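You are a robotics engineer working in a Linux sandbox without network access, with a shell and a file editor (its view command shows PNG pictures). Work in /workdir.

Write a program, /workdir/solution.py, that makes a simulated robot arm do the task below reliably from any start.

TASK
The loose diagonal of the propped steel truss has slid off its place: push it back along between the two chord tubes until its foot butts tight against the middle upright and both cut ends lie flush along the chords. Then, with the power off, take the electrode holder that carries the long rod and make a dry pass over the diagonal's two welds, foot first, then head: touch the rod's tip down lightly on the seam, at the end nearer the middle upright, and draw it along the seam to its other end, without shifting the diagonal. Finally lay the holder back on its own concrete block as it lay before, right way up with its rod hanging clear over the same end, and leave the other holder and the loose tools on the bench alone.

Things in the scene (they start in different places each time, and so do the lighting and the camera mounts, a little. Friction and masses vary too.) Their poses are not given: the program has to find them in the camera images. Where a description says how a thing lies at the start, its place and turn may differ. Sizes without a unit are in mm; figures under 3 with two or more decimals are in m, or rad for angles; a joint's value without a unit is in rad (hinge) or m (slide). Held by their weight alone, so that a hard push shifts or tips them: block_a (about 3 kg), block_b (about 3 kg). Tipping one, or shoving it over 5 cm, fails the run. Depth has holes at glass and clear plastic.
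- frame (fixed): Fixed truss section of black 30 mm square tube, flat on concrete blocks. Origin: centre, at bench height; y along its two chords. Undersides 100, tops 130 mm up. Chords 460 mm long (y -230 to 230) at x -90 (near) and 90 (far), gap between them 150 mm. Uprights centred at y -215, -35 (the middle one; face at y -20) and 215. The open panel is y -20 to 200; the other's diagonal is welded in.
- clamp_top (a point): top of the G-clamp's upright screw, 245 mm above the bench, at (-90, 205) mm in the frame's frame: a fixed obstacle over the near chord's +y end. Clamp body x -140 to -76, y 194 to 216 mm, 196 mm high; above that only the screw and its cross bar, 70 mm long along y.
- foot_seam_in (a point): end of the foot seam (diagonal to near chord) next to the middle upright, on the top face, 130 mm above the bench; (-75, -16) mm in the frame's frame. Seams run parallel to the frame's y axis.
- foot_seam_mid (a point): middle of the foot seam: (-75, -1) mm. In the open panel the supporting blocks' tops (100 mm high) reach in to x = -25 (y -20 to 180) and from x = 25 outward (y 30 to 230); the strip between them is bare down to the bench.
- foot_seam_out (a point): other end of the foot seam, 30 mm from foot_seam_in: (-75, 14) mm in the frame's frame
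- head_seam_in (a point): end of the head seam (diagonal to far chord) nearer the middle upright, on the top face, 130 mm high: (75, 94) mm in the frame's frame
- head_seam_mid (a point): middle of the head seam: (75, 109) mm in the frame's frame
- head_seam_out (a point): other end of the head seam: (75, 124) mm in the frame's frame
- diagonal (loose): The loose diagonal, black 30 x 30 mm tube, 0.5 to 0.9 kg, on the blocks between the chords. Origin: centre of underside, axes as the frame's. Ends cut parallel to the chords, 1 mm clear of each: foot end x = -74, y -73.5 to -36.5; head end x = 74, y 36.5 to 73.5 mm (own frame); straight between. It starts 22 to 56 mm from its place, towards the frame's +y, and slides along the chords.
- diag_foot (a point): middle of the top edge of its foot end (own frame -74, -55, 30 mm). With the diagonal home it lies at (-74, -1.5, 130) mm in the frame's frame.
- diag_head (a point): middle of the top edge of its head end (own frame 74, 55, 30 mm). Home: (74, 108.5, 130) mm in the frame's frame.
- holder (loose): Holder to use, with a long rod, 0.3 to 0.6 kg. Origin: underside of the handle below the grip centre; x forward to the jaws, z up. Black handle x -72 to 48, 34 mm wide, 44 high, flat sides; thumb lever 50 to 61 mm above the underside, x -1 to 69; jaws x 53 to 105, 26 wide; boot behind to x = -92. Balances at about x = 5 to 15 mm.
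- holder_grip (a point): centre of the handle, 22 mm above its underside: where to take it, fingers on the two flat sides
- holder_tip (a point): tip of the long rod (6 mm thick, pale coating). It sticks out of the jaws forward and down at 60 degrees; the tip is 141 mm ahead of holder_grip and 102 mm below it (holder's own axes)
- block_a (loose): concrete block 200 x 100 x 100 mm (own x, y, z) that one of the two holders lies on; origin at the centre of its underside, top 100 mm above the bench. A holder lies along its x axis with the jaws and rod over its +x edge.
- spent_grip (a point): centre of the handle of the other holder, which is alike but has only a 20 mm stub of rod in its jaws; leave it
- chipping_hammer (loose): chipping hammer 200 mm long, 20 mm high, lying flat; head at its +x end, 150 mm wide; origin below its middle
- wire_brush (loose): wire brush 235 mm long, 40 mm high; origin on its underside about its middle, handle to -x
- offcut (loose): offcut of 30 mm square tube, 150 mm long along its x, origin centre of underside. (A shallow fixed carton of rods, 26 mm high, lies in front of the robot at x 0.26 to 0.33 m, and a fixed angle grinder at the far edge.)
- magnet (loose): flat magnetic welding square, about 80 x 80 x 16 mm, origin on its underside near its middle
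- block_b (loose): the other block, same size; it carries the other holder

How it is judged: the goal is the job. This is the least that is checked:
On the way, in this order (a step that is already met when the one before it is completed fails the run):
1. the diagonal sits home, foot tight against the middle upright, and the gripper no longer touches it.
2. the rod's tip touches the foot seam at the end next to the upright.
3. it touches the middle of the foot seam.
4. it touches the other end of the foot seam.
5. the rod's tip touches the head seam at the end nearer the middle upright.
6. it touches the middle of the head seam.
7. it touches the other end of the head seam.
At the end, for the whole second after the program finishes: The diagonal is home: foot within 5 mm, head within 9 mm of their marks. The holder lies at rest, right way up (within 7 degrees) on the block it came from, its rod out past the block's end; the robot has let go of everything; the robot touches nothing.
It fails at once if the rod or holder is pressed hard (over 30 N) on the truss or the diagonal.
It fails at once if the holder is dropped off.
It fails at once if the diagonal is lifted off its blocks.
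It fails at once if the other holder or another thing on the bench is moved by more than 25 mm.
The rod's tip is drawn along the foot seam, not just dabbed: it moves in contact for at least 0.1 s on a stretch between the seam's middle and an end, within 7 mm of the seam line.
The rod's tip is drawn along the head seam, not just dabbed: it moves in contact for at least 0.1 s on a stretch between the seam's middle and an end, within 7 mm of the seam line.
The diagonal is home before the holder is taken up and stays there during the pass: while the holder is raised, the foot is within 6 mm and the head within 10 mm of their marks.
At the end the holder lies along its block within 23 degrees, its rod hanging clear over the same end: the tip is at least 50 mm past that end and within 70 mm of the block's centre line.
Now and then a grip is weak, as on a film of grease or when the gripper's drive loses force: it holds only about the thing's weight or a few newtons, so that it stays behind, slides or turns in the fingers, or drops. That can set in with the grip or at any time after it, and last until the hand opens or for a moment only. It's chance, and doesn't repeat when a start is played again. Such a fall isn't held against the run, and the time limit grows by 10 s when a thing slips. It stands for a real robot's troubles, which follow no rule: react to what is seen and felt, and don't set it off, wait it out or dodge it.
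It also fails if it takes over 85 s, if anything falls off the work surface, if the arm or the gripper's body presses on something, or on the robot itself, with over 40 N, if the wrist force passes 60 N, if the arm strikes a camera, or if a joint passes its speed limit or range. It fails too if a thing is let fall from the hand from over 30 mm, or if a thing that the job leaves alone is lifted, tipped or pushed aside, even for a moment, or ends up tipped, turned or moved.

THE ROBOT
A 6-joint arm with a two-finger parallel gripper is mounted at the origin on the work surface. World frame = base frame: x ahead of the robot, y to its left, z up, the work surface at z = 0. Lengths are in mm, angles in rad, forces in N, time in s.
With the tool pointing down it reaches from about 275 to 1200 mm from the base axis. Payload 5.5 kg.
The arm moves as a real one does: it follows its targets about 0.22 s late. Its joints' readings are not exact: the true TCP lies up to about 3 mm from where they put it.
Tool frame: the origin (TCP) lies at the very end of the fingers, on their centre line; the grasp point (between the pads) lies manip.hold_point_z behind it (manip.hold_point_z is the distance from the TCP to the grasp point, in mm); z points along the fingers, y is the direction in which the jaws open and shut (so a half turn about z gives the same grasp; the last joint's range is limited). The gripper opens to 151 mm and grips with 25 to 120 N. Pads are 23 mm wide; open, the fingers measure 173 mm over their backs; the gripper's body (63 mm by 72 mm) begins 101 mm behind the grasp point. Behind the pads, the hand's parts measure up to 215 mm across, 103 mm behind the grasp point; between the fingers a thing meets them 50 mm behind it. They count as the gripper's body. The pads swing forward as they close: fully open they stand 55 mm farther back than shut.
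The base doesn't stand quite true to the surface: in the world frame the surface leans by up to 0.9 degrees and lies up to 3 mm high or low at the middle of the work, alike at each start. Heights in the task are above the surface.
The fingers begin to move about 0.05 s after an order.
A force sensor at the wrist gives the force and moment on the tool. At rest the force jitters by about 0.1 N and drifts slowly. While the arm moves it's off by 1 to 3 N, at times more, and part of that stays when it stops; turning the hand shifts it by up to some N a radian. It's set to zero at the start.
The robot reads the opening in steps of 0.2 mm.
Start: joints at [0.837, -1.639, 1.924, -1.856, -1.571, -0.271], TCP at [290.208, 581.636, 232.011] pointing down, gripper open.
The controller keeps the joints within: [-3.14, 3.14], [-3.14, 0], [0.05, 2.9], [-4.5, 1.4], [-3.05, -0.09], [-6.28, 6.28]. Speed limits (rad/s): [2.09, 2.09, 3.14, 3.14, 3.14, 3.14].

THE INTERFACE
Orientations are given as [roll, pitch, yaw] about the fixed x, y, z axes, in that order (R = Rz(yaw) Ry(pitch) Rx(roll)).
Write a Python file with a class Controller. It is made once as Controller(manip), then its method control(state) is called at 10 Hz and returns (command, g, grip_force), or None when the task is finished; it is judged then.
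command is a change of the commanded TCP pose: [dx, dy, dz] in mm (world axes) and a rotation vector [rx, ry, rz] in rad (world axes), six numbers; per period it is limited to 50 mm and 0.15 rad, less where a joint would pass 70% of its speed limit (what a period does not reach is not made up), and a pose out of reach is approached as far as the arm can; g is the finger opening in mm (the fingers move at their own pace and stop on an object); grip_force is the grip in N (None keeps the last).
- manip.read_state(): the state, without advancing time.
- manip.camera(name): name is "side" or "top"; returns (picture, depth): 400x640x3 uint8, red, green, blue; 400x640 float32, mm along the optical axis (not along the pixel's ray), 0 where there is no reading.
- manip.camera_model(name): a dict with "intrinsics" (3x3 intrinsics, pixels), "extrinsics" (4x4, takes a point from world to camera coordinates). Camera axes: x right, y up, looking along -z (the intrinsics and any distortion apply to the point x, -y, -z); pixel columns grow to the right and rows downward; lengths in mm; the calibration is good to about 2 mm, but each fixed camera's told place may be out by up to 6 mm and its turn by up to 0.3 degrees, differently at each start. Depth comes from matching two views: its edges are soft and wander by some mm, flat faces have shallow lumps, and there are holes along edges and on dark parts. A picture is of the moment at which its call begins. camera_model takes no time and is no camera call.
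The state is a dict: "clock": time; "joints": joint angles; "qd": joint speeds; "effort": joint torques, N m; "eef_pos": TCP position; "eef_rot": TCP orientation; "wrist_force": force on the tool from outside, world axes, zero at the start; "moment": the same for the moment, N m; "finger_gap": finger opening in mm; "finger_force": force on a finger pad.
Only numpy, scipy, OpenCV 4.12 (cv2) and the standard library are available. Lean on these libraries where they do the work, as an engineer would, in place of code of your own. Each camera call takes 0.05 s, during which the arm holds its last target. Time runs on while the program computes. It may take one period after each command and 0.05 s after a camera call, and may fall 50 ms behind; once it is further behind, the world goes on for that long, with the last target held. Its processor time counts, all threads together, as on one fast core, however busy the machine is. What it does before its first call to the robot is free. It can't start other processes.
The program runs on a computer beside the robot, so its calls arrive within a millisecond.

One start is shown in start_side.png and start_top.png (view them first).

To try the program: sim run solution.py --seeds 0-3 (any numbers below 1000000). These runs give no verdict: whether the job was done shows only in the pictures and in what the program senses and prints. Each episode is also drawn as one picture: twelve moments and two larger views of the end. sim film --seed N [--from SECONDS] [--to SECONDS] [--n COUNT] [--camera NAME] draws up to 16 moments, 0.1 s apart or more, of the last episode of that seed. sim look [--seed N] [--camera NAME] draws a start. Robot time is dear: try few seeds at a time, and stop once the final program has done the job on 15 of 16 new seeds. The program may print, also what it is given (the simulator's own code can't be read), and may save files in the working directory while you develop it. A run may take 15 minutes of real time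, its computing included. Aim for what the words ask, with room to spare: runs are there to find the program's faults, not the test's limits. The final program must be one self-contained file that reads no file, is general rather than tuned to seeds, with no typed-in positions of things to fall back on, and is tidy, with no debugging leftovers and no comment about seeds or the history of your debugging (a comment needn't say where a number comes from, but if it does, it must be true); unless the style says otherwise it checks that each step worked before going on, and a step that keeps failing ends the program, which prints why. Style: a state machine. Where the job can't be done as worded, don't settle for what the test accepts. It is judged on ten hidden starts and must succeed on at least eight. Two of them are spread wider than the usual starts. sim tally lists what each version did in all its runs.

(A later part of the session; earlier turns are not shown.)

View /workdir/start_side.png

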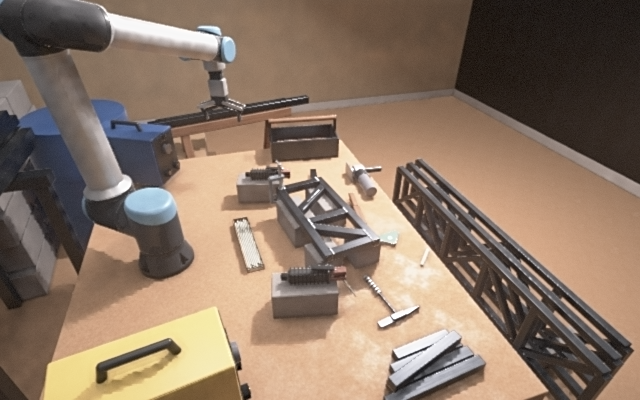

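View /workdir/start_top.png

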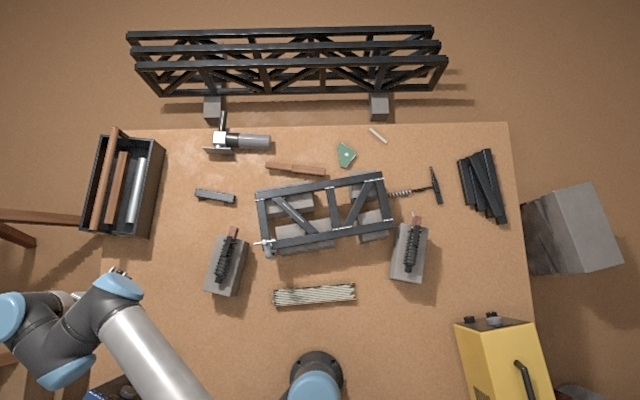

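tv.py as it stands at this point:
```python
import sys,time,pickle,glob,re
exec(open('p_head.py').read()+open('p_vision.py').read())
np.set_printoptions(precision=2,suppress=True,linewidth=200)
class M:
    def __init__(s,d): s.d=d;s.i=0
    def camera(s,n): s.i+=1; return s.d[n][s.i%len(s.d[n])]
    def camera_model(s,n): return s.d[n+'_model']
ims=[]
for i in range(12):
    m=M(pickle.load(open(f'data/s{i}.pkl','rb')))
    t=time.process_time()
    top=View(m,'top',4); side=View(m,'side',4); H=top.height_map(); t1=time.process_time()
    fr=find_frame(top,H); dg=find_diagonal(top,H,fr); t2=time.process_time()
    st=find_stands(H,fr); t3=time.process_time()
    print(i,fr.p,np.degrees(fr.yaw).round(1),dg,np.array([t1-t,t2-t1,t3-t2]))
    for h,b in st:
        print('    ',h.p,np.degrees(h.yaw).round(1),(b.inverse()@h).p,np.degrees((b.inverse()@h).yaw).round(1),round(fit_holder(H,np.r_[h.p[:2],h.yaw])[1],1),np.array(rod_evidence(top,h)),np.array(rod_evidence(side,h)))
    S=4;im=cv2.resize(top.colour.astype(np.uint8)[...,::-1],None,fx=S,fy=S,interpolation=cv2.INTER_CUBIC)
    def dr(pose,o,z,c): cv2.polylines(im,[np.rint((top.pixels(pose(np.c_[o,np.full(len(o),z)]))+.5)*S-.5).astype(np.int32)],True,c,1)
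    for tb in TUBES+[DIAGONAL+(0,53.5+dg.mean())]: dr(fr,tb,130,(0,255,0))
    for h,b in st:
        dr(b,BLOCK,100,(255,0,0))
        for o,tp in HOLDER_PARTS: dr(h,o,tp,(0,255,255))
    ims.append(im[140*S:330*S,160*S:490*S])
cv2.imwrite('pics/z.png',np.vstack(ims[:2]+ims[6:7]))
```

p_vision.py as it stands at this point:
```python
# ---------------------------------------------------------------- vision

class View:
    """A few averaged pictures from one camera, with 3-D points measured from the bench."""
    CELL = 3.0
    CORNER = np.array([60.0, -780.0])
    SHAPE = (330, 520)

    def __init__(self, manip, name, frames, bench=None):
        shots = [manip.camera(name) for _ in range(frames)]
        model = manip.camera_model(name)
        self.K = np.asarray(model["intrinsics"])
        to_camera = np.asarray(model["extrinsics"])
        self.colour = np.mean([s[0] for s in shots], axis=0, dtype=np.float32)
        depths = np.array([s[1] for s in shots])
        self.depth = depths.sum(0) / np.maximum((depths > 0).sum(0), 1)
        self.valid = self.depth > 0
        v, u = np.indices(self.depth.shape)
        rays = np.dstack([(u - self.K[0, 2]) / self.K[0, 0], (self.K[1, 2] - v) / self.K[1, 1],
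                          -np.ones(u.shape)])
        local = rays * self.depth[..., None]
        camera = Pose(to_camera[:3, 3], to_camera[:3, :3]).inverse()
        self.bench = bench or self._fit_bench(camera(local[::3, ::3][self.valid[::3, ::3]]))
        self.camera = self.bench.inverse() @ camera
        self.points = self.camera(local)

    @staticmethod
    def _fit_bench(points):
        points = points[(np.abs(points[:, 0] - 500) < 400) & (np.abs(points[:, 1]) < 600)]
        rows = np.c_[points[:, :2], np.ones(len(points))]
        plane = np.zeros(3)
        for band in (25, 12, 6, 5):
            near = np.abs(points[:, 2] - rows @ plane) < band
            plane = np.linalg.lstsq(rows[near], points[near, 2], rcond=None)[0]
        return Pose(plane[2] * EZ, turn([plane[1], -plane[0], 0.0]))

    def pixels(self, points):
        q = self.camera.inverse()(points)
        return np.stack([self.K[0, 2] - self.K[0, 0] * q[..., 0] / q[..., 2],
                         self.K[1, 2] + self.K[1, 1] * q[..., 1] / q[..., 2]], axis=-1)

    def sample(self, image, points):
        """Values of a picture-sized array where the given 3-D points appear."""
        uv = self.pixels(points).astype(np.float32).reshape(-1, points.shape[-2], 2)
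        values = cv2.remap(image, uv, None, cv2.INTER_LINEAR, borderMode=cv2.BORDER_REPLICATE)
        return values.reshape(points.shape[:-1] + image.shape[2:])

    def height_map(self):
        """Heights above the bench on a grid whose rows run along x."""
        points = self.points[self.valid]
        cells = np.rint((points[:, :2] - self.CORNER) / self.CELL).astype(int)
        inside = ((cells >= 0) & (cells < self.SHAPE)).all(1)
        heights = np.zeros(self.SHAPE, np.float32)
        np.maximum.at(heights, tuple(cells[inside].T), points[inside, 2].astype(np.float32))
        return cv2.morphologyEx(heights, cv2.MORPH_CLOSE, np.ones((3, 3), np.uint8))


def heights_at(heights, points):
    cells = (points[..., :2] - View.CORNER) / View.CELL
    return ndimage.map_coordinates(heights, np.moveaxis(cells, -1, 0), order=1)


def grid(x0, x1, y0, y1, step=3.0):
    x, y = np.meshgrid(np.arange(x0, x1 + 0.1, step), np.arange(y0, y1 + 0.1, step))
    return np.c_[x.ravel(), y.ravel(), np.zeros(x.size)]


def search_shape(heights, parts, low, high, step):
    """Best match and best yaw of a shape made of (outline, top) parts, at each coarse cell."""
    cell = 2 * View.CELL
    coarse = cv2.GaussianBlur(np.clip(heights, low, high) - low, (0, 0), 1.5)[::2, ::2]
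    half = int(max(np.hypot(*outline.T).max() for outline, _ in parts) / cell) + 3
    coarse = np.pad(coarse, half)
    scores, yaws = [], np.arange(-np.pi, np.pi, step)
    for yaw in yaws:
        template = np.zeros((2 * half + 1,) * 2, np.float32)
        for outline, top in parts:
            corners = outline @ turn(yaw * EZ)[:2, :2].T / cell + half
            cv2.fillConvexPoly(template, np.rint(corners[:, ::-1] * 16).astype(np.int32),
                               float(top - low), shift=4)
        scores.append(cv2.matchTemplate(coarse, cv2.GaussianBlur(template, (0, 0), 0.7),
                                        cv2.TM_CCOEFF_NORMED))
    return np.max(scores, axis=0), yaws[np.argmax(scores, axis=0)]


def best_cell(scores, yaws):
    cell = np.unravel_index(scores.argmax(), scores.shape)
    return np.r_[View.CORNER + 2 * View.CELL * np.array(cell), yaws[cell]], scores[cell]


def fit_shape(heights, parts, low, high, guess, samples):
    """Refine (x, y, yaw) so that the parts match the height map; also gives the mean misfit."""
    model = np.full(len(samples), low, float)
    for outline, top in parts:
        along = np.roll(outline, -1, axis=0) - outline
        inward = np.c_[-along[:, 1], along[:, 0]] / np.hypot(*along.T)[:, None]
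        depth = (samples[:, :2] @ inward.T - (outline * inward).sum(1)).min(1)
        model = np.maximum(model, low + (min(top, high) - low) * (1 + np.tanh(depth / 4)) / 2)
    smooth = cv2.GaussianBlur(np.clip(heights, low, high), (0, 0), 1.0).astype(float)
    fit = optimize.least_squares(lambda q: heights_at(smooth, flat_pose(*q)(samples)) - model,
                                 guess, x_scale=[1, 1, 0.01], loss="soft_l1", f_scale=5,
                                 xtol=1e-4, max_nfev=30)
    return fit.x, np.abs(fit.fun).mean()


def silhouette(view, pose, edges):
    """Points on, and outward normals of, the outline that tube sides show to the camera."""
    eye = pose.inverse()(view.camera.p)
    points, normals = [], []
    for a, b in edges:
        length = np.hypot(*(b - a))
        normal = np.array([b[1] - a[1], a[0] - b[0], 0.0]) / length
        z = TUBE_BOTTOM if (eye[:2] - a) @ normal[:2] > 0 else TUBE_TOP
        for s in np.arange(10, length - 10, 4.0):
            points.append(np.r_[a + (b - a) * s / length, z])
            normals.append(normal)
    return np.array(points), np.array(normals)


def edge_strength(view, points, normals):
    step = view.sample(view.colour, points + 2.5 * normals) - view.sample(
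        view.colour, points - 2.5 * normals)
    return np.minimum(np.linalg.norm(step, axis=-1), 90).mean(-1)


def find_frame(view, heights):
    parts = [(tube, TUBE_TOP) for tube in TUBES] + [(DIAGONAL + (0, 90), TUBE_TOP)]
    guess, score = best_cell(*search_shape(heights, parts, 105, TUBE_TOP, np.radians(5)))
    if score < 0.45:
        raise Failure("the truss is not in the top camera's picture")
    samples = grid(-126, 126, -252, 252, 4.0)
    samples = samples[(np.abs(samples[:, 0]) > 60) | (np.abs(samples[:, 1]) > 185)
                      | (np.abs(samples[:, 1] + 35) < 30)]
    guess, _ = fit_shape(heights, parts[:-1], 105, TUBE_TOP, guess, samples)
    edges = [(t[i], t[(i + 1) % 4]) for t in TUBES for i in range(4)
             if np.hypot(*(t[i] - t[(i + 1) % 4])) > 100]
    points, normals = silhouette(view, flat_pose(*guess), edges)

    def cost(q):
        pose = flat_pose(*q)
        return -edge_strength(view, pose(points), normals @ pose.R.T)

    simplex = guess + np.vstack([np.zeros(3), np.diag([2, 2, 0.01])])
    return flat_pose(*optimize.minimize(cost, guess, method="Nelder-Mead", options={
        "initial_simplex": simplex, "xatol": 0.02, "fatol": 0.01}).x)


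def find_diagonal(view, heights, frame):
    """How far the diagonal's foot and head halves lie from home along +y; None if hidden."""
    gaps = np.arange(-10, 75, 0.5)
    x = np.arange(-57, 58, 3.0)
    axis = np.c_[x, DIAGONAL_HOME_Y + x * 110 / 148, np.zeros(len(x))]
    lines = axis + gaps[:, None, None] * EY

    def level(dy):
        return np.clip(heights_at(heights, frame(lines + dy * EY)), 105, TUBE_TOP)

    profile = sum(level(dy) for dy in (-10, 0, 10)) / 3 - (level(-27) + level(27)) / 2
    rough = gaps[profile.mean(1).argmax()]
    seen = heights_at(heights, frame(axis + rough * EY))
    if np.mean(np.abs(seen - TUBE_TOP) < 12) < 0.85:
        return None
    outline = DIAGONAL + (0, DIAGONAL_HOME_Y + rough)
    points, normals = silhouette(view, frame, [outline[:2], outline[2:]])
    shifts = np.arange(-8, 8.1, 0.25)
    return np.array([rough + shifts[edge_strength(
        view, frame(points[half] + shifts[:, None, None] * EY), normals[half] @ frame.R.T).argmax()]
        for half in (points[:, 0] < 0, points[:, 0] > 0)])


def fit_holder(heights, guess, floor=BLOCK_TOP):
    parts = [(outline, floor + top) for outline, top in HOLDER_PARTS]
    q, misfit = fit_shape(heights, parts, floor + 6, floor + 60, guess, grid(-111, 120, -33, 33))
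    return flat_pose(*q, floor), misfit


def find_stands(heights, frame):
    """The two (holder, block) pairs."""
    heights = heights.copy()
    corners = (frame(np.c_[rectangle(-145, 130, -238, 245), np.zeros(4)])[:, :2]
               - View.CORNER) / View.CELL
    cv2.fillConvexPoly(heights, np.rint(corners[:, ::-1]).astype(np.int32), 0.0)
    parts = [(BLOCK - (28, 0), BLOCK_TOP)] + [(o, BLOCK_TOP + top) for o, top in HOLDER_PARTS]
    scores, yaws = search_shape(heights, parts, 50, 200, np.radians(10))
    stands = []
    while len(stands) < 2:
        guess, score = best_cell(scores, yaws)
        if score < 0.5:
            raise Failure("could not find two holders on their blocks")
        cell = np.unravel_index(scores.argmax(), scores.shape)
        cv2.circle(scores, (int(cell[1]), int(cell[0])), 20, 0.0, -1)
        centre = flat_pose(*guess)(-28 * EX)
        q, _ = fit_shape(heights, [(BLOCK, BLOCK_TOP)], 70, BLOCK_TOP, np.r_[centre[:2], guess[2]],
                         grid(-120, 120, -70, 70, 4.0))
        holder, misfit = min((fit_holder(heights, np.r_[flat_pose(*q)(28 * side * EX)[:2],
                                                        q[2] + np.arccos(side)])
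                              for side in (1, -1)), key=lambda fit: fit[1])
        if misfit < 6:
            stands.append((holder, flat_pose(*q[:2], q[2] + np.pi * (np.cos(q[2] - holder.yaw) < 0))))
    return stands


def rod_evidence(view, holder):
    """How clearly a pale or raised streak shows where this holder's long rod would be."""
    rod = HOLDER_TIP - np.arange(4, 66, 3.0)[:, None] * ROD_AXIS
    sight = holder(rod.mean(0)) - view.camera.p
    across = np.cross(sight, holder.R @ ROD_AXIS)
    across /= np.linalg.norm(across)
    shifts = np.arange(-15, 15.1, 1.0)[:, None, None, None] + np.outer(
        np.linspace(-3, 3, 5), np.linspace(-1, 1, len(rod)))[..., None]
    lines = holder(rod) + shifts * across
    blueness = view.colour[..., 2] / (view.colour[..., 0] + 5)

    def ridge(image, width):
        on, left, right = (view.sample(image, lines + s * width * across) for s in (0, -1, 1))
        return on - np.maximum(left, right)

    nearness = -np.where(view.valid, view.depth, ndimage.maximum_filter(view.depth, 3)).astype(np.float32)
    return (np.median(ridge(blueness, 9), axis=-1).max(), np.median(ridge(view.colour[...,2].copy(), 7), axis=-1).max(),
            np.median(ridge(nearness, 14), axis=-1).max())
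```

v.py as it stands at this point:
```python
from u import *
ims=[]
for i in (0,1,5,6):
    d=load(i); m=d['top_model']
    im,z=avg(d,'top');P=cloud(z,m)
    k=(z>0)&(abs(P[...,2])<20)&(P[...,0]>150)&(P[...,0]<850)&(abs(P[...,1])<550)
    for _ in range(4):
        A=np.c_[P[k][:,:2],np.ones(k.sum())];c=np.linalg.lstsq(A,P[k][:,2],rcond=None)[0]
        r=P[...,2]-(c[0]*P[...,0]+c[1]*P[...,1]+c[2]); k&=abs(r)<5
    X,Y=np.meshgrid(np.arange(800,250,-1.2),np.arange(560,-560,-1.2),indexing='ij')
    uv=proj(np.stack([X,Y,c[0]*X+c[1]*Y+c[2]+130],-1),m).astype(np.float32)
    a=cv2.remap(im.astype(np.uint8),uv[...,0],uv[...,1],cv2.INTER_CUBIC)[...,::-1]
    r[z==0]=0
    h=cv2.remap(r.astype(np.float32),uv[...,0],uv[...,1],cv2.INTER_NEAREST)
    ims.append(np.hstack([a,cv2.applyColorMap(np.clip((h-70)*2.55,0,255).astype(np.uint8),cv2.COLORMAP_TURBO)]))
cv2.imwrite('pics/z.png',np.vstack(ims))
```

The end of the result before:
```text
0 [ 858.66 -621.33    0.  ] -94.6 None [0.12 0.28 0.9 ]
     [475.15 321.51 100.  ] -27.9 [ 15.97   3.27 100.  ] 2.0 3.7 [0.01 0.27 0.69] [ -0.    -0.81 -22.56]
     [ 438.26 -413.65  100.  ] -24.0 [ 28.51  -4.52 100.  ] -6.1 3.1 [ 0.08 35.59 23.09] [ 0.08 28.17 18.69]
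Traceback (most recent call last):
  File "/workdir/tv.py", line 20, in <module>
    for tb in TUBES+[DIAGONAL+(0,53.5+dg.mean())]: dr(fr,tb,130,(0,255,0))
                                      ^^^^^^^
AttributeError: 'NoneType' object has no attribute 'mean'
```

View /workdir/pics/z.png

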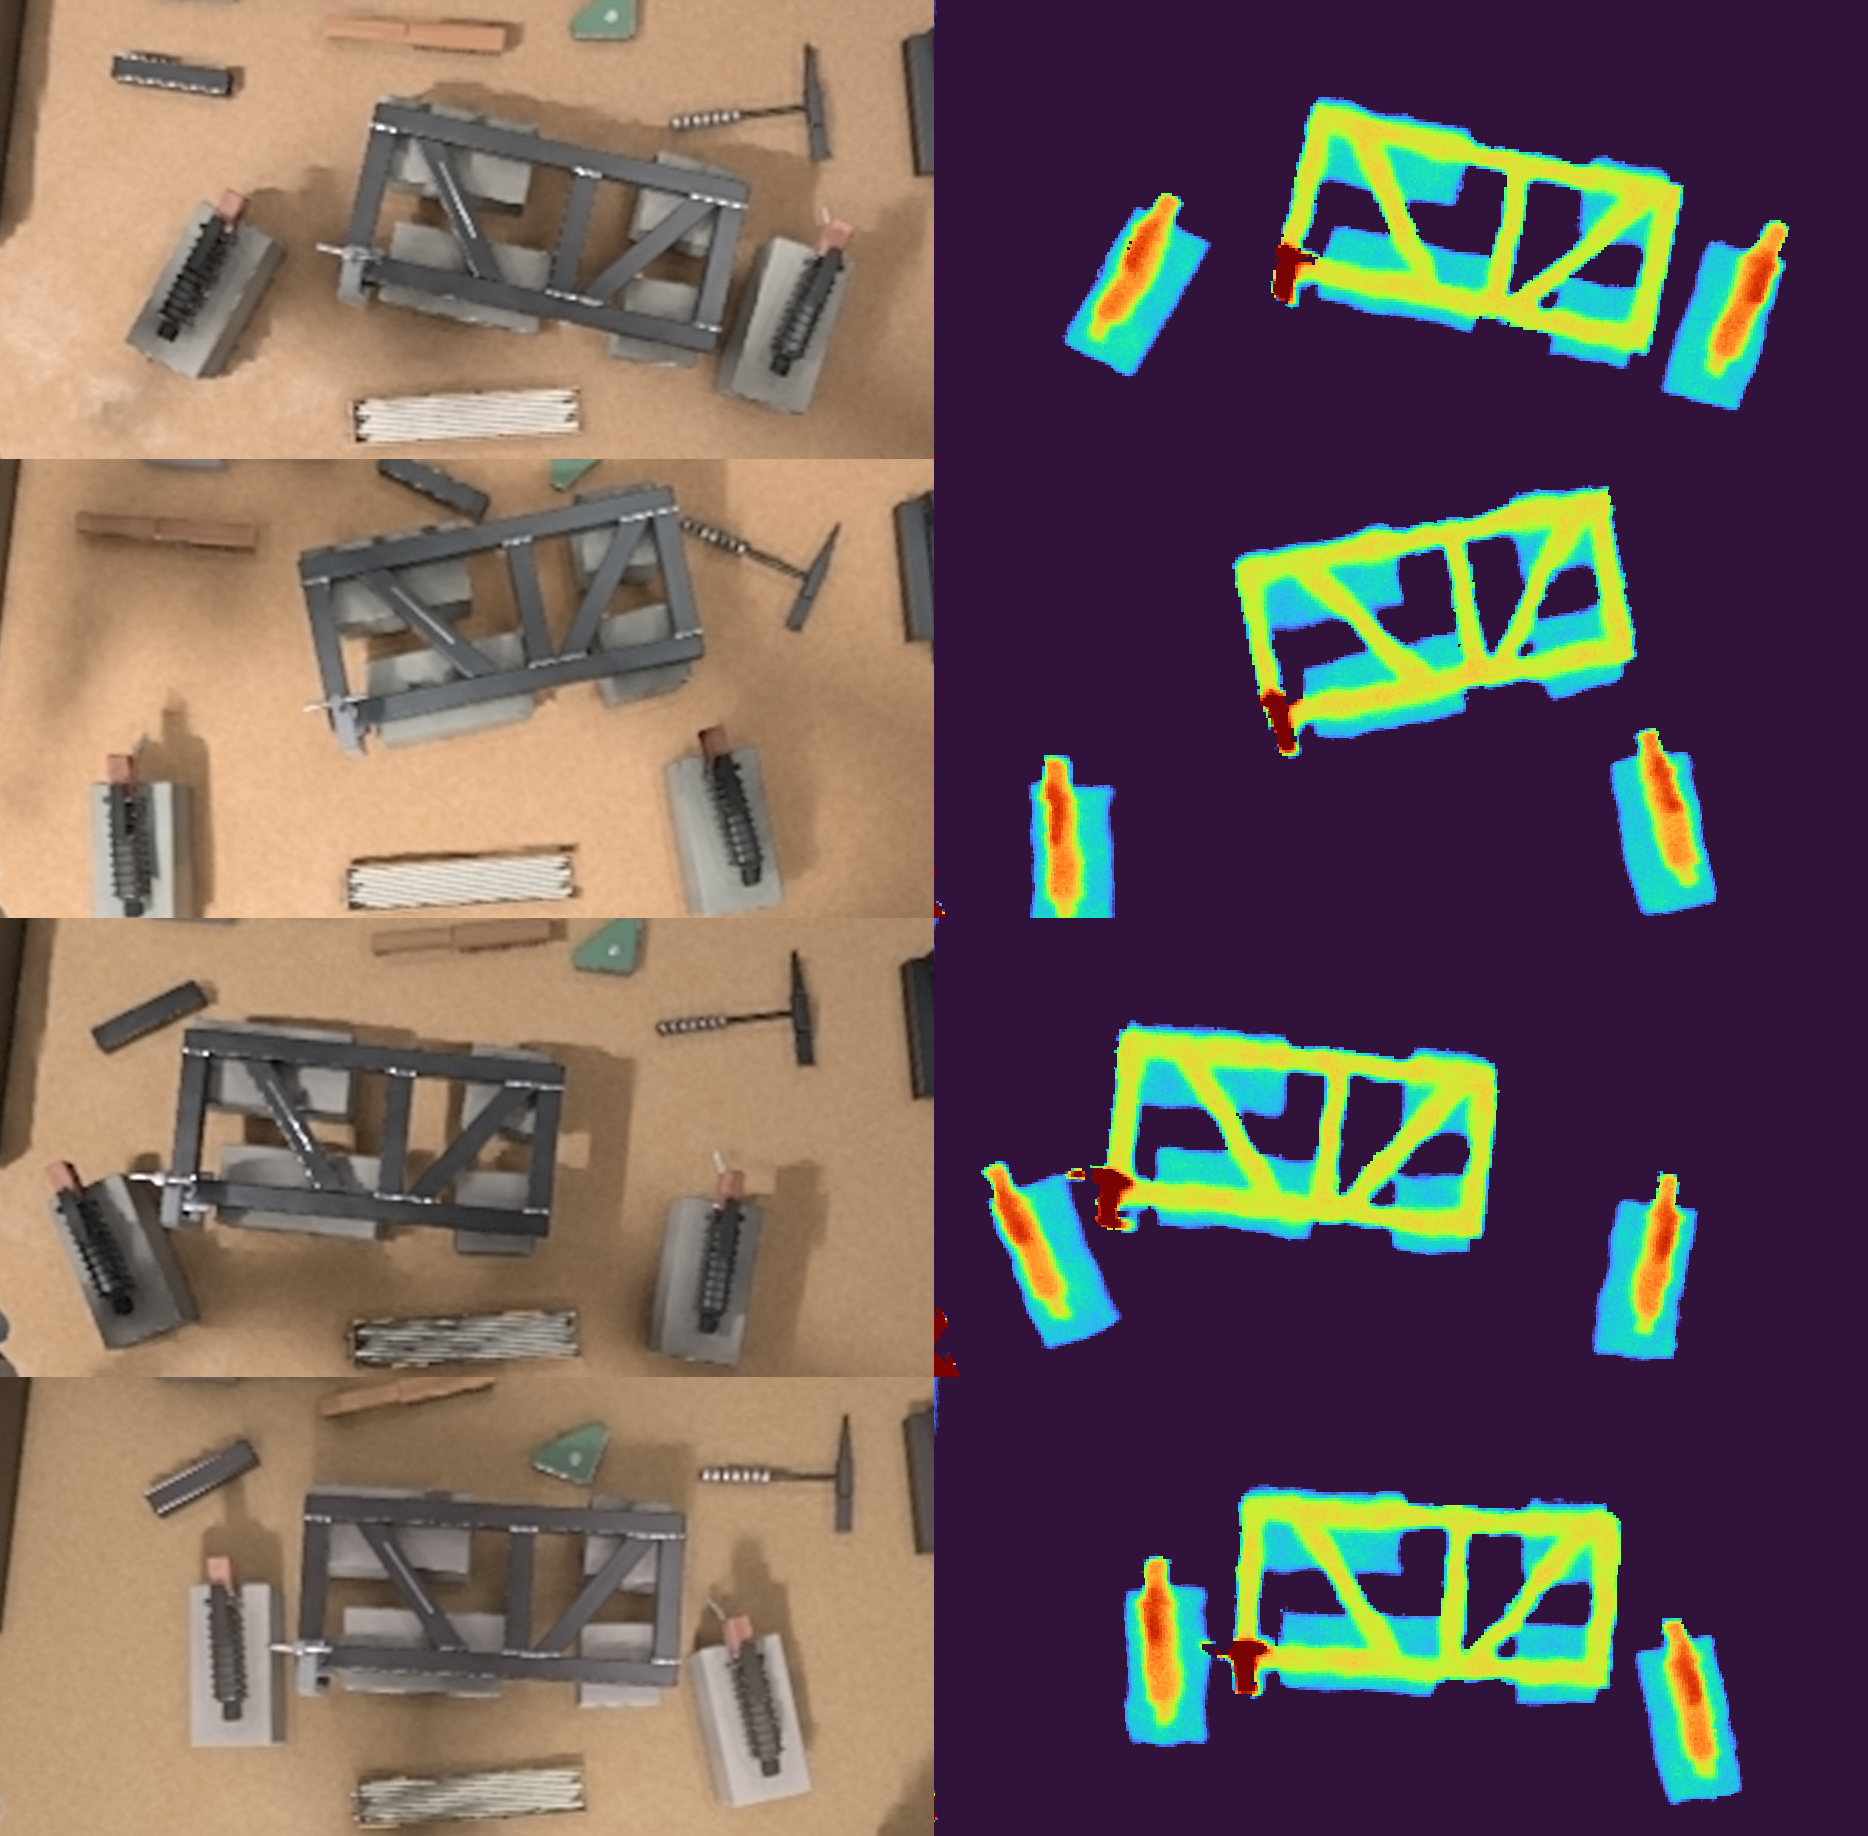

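```bash
cd /workdir; python3 - <<'E'
s=open('p_vision.py').read()
s=s.replace('''        scores.append(cv2.matchTemplate(coarse, cv2.GaussianBlur(template, (0, 0), 0.7),
                                        cv2.TM_CCOEFF_NORMED))
''','''        mask = cv2.dilate(np.sign(template), np.ones((7, 7), np.uint8))
        template = cv2.GaussianBlur(template, (0, 0), 0.7)
        misfit = cv2.matchTemplate(coarse, template, cv2.TM_SQDIFF, mask=mask)
        scores.append(1 - misfit / (template ** 2).sum())
''').replace("/ cell) + 3","/ cell) + 4")
s=s.replace("search_shape(heights, parts, 105, TUBE_TOP, np.radians(5)))\n","search_shape(heights, parts, 105, TUBE_TOP, np.radians(6)))\n    DBG.append(score)\n")
s=s.replace("        if score < 0.5:\n","        DBG.append(score)\n        if score < 0.5:\n").replace("score < 0.45","score < 0.3").replace("np.radians(10)","np.radians(15)")
open('p_vision.py','w').write(s)
s=open('tv.py').read()
s=s.replace("    t=time","    DBG=[]\n    t=time").replace("t3-t2]))","t3-t2]),np.array(DBG))")
open('tv.py','w').write(s)
E
OMP_NUM_THREADS=1 OPENBLAS_NUM_THREADS=1 python3 tv.py
```

```text
0 [528.8  -93.99   0.  ] -12.3 [46.25 47.  ] [0.11 0.54 0.41] [0.81 0.91 0.77]
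     [ 438.26 -413.65  100.  ] -24.0 [ 28.5   -4.51 100.  ] -6.1 3.1 [ 0.08 35.59 23.09] [ 0.08 28.17 18.69]
     [475.14 321.51 100.  ] -27.9 [ 16.12   3.26 100.  ] 2.0 3.7 [0.01 0.27 0.69] [ -0.    -0.81 -22.56]
Traceback (most recent call last):
  File "/workdir/tv.py", line 15, in <module>
    st=find_stands(H,fr); t3=time.process_time()
  File "<string>", line 268, in find_stands
Failure: could not find two holders on their blocks
```

```bash
cd /workdir; sed -i 's/^        if misfit < 6:/        DBG.append(misfit)\n        if misfit < 6:/' p_vision.py; cat > v.py <<'E'
exec(open('tv.py').read().split('ims=[]')[0])
m=M(pickle.load(open(f'data/s1.pkl','rb')));DBG=[]
top=View(m,'top',4);H=top.height_map();fr=find_frame(top,H);print(fr.p,fr.yaw)
try: find_stands(H,fr)
except Failure: pass
print(DBG)
cv2.imwrite('pics/z.png',cv2.resize(cv2.applyColorMap(np.clip(H[::-1,::-1],0,255).astype(np.uint8),cv2.COLORMAP_TURBO),None,fx=3,fy=3,interpolation=0))
E
python3 v.py
```

View /workdir/pics/z.png

```text
[623.49 -40.87   0.  ] 0.20422201726616251
[np.float32(0.8190845), np.float32(0.9468032), np.float64(3.061516224484667), np.float32(0.54453135), np.float64(10.570235318685699), np.float32(0.4789722)]
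```

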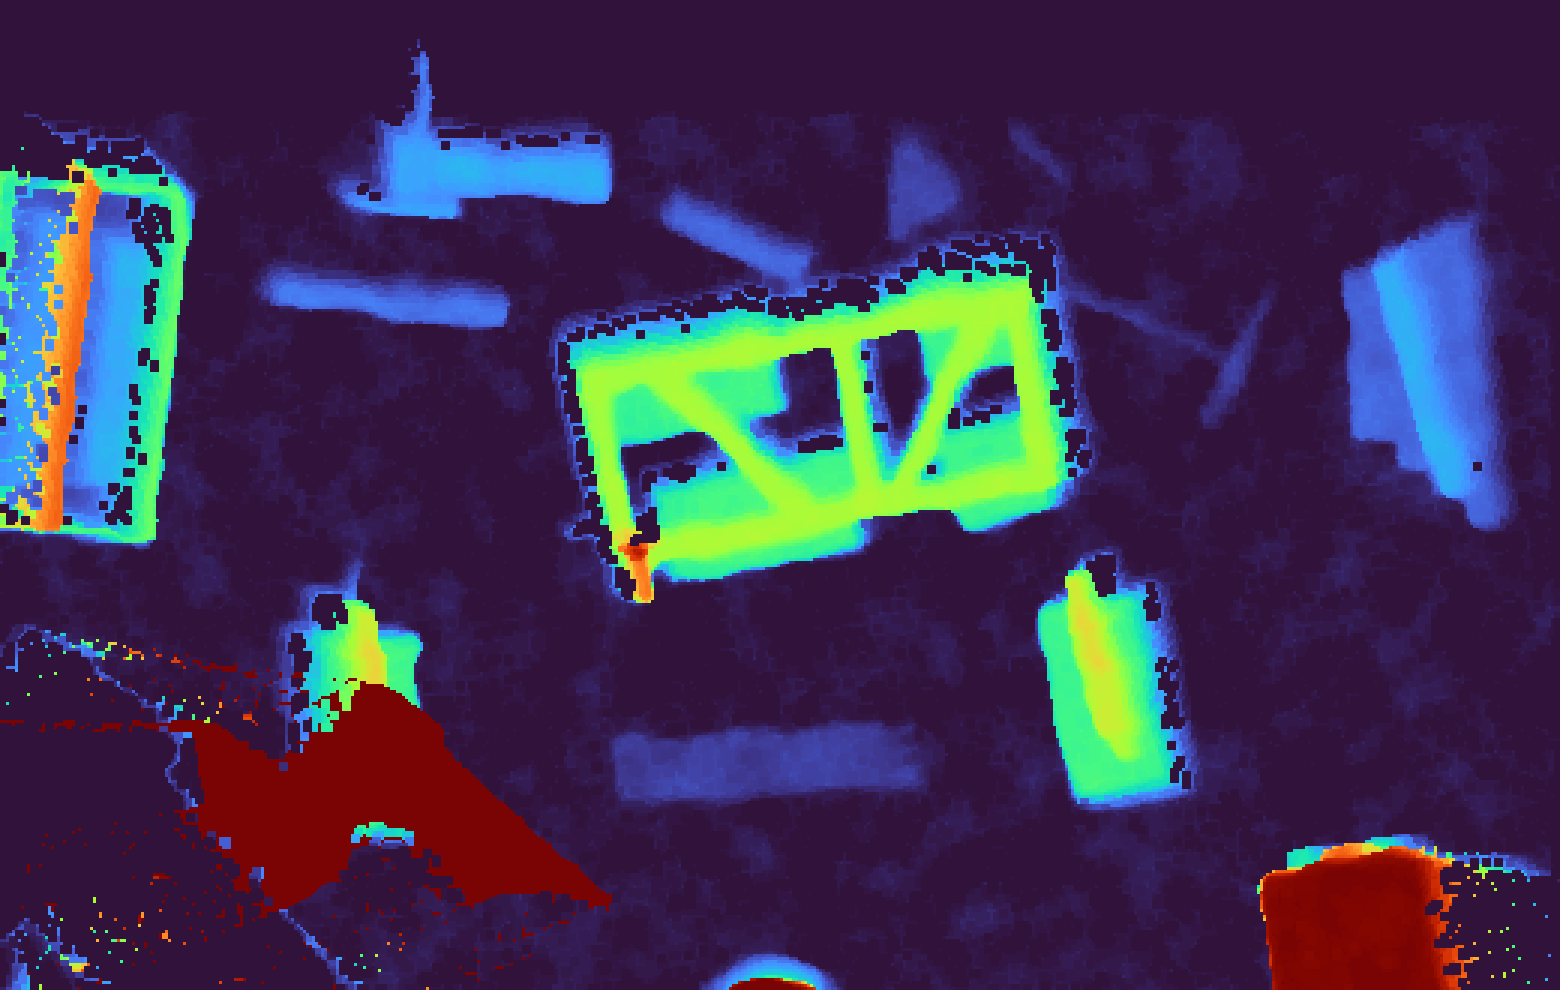

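```bash
cd /workdir; sed -i 's/points = self.points\[self.valid\]$/points = self.points[self.valid \& (self.points[..., 2] < 200)]/' p_vision.py; OMP_NUM_THREADS=1 OPENBLAS_NUM_THREADS=1 python3 tv.py
```

View /workdir/pics/z.png

```text
0 [528.79 -93.9    0.  ] -12.4 [46.25 46.75] [0.12 0.55 0.39] [0.81 0.95 3.75 0.91 3.15]
     [475.14 321.52 100.  ] -27.9 [ 20.09   3.3  100.  ] 2.1 3.7 [0.01 0.27 0.69] [ -0.    -0.81 -22.56]
     [ 438.31 -413.67  100.  ] -24.0 [ 28.55  -4.51 100.  ] -6.1 3.1 [ 0.08 35.59 23.17] [ 0.08 28.22 18.9 ]
1 [623.44 -41.     0.  ] 11.7 [37.25 36.75] [0.11 0.56 0.47] [0.81 0.95 3.25 0.95 3.06]
     [341.83 407.44 100.  ] 3.6 [ 22.26  -1.49 100.  ] 3.1 3.3 [ 0.04  6.12 23.87] [0.01 1.92 5.08]
     [ 379.44 -320.98  100.  ] 15.9 [ 24.19  -1.86 100.  ] 5.3 3.1 [0.   2.01 0.19] [-0.   -0.39 -9.63]
2 [545.66  86.91   0.  ] -10.4 [46.  46.5] [0.12 0.65 0.43] [0.81 0.96 3.01 0.94 3.58]
     [ 372.03 -388.73  100.  ] -14.8 [ 32.02  -3.01 100.  ] -3.1 3.0 [ 0.11 44.72 22.18] [ 0.01  6.78 17.58]
     [428.12 501.23 100.  ] 15.6 [ 24.96   6.57 100.  ] -3.6 3.6 [ 0.   -1.18  1.16] [-0.   -3.18 -7.65]
3 [516.91 -22.31   0.  ] 1.8 [35.75 36.5 ] [0.08 0.54 0.38] [0.78 0.94 3.23 0.94 3.  ]
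     [421.91 377.95 100.  ] 20.1 [ 33.12  -2.28 100.  ] 4.1 3.2 [0.01 2.93 1.81] [ -0.    -0.68 -16.81]
     [ 427.28 -351.88  100.  ] -6.1 [ 25.86   0.1  100.  ] -6.3 3.0 [ 0.14 66.66 33.17] [ 0.09 35.22 22.76]
4 [579.51  76.32   0.  ] -10.7 [36.5 36.5] [0.1  0.58 0.4 ] [0.81 0.97 3.43 0.95 2.77]
     [377.17 403.46 100.  ] 1.6 [ 31.13  -2.93 100.  ] 2.8 3.4 [ 0.09 24.07 16.09] [ 0.01 -0.21  5.22]
     [ 429.97 -401.44  100.  ] 12.7 [ 32.18  -0.17 100.  ] 1.8 2.8 [ 0.    0.96 -0.66] [  0.     1.76 -10.9 ]
5 [544.9  120.35   0.  ] -5.5 [30. 34.] [0.13 0.63 0.36] [0.83 0.92 2.82 0.92 3.14]
     [409.12 446.   100.  ] 23.7 [ 23.87   5.74 100.  ] 2.6 2.8 [0.   1.35 3.57] [  0.02  22.17 -12.61]
     [ 394.32 -308.06  100.  ] -10.2 [ 25.71  -0.38 100.  ] -0.2 3.1 [ 0.09 32.25 30.04] [ 0.02  7.44 23.66]
6 [545.5  -30.39   0.  ] -2.8 [43.25 42.5 ] [0.09 0.55 0.36] [0.78 0.95 2.85 0.95 2.99]
     [480.16 287.94 100.  ] 3.3 [ 20.5   -2.38 100.  ] 3.2 2.8 [ 0.    0.8  15.43] [-0.02 -1.62 -6.71]
     [ 411.85 -349.98  100.  ] 12.5 [ 22.5    3.52 100.  ] 1.3 3.0 [ 0.11 32.75 29.02] [ 0.03  9.08 22.13]
7 [562.62 107.62   0.  ] -6.9 [48.75 51.  ] [0.09 0.57 0.39] [0.82 0.95 3.86 0.91 3.29]
     [ 473.27 -484.82  100.  ] -13.8 [ 23.29  -0.1  100.  ] -5.5 3.9 [0.   0.89 3.49] [-0.    0.82 -6.65]
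     [356.44 397.22 100.  ] -10.0 [ 31.85   1.42 100.  ] -3.2 3.3 [ 0.05  6.47 36.02] [ 0.01  2.41 -3.41]
8 [540.73 -31.46   0.  ] 7.2 [36.25 35.75] [0.09 0.57 0.42] [0.81 0.95 3.05 0.92 3.42]
     [380.99 393.36 100.  ] -20.8 [ 19.95  -1.08 100.  ] -6.2 3.1 [ 0.    1.33 -0.47] [ -0.01  -0.1  -14.29]
     [ 451.53 -368.66  100.  ] -4.1 [ 25.83   2.96 100.  ] 5.0 3.4 [ 0.02  7.74 32.58] [ 0.15 69.45 19.7 ]
9 [599.15 -64.18   0.  ] 6.8 [50.75 43.5 ] [0.09 0.62 0.38] [0.77 0.96 3.01 0.94 2.62]
     [ 383.32 -319.24  100.  ] -17.4 [ 28.43  -2.75 100.  ] -1.9 3.0 [ 0.05 18.57 27.28] [ 0.02  5.11 18.08]
     [515.11 427.74 100.  ] 26.3 [ 33.03   7.15 100.  ] 4.9 2.6 [ 0.01  2.74 34.91] [ -0.01  -2.42 -10.81]
10 [ 605.1  -106.07    0.  ] -8.8 [35.5  27.25] [0.09 0.57 0.39] [0.76 0.95 3.57 0.91 3.2 ]
     [ 479.98 -435.85  100.  ] 5.8 [ 31.53  -2.47 100.  ] 3.7 3.6 [ 0.    3.08 -1.3 ] [ 0.    1.35 -8.44]
     [408.11 459.78 100.  ] -8.4 [ 29.13  -1.65 100.  ] -1.4 3.2 [ 0.03  6.95 20.37] [ 0.01  1.84 12.34]
11 [ 584.63 -107.68    0.  ] -11.5 [52.   51.75] [0.09 0.61 0.38] [0.81 0.94 3.27 0.92 2.63]
     [ 388.14 -427.08  100.  ] -9.9 [ 21.08  -0.96 100.  ] 0.2 3.3 [0.01 0.45 3.07] [-0.   -0.1  -7.98]
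     [423.62 280.22 100.  ] 7.2 [ 26.73   5.51 100.  ] 7.2 2.6 [ 0.09 33.06 35.6 ] [  0.03  24.5  113.13]
```

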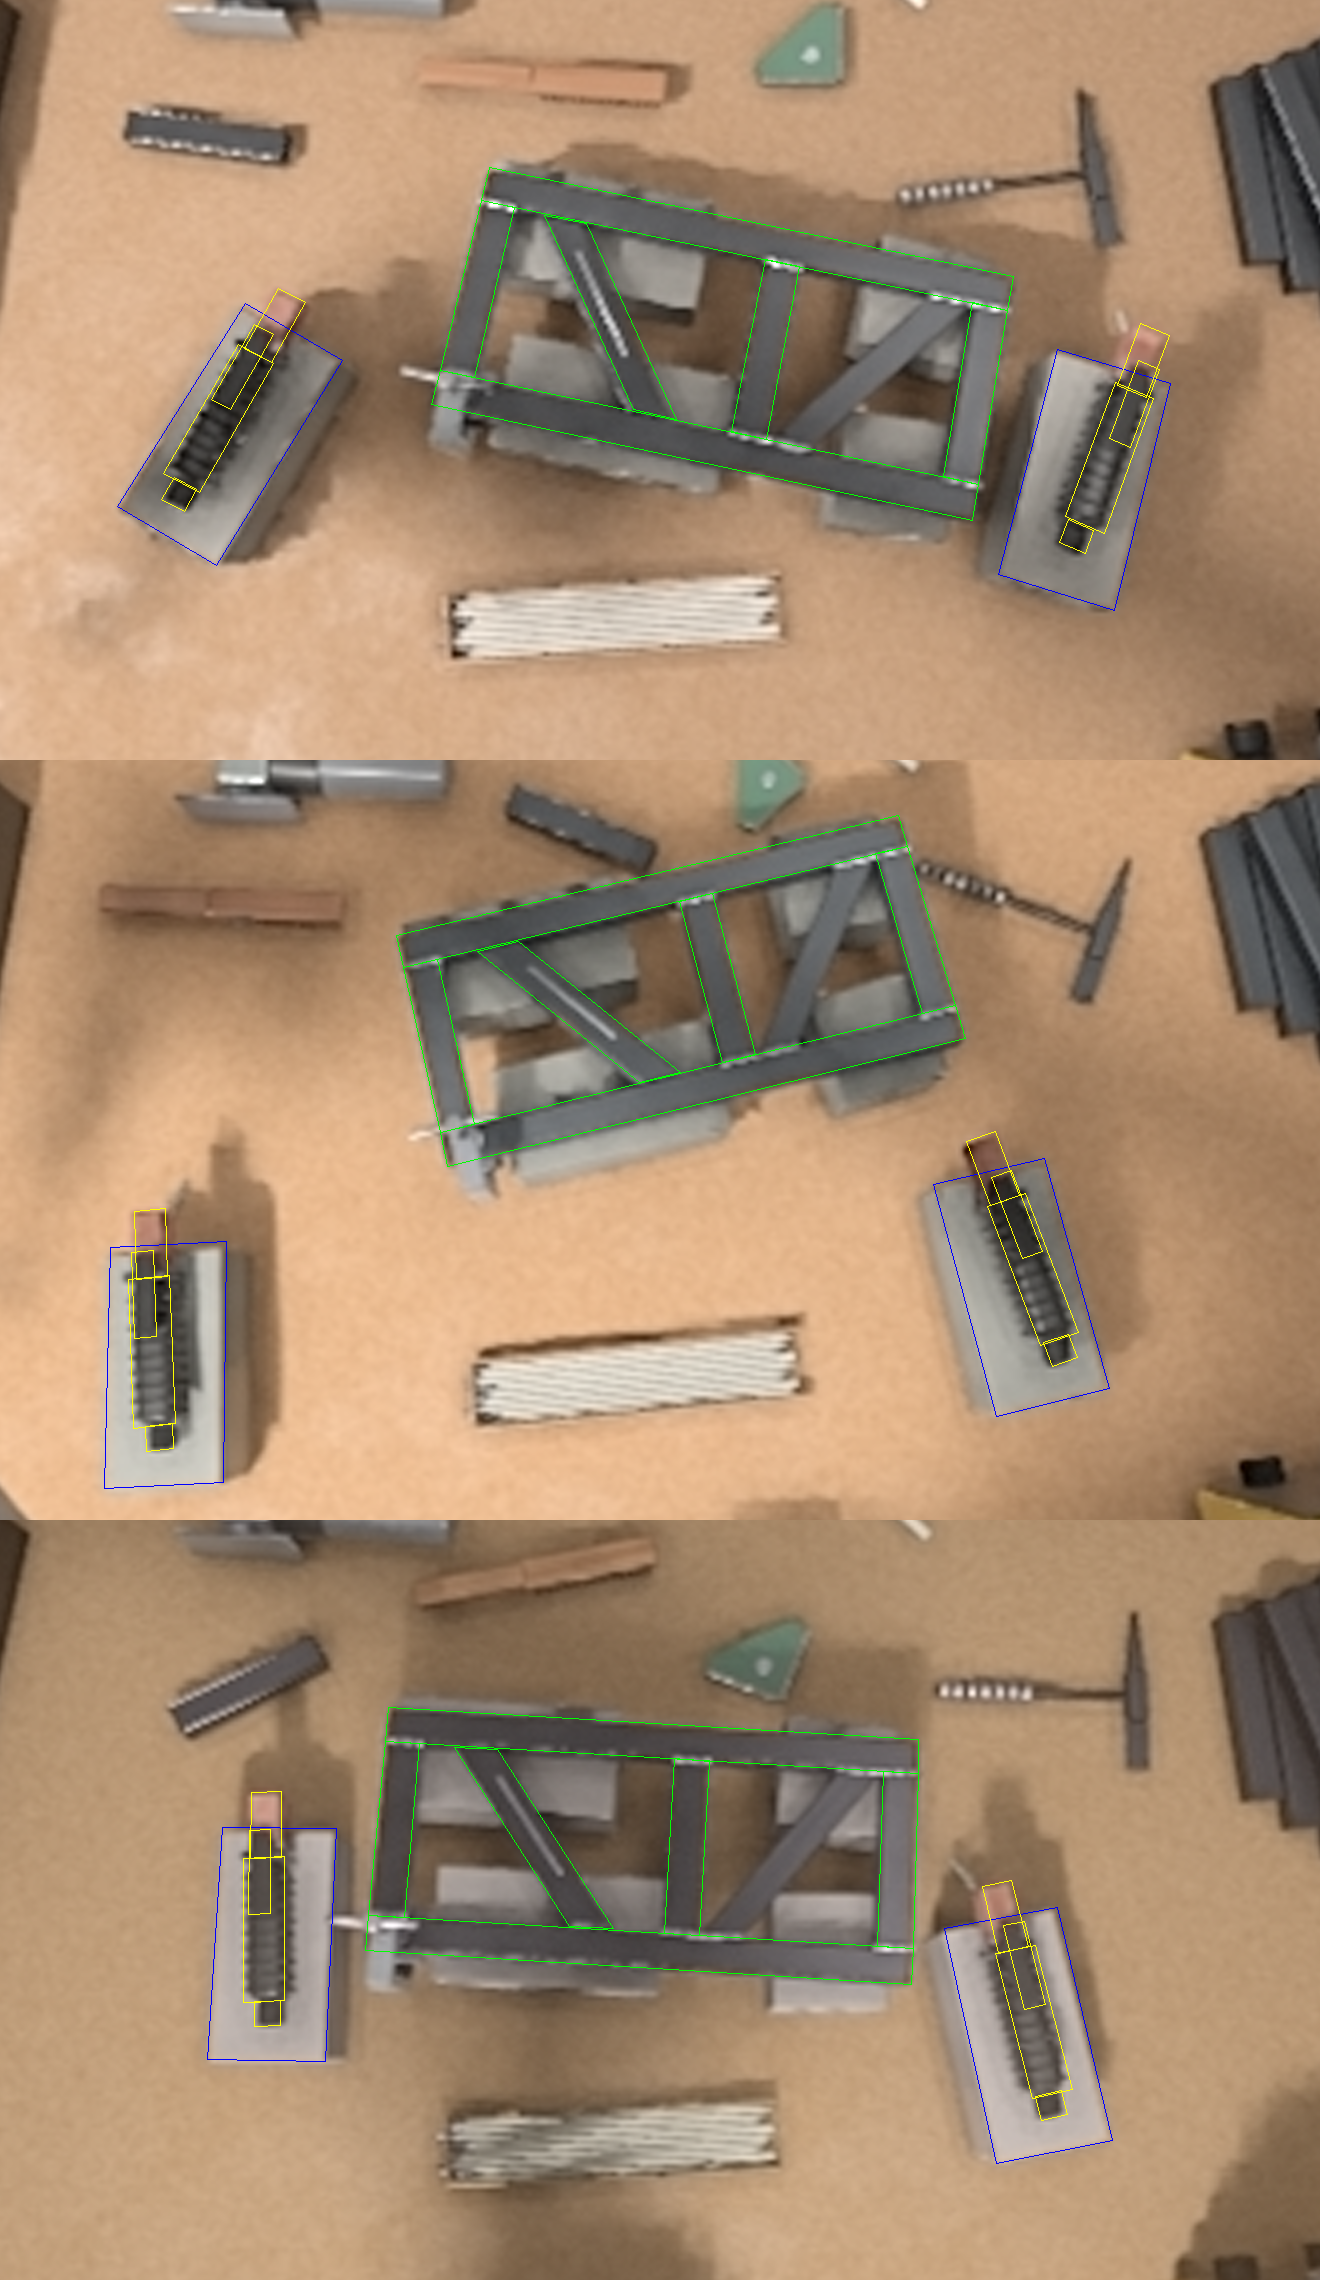

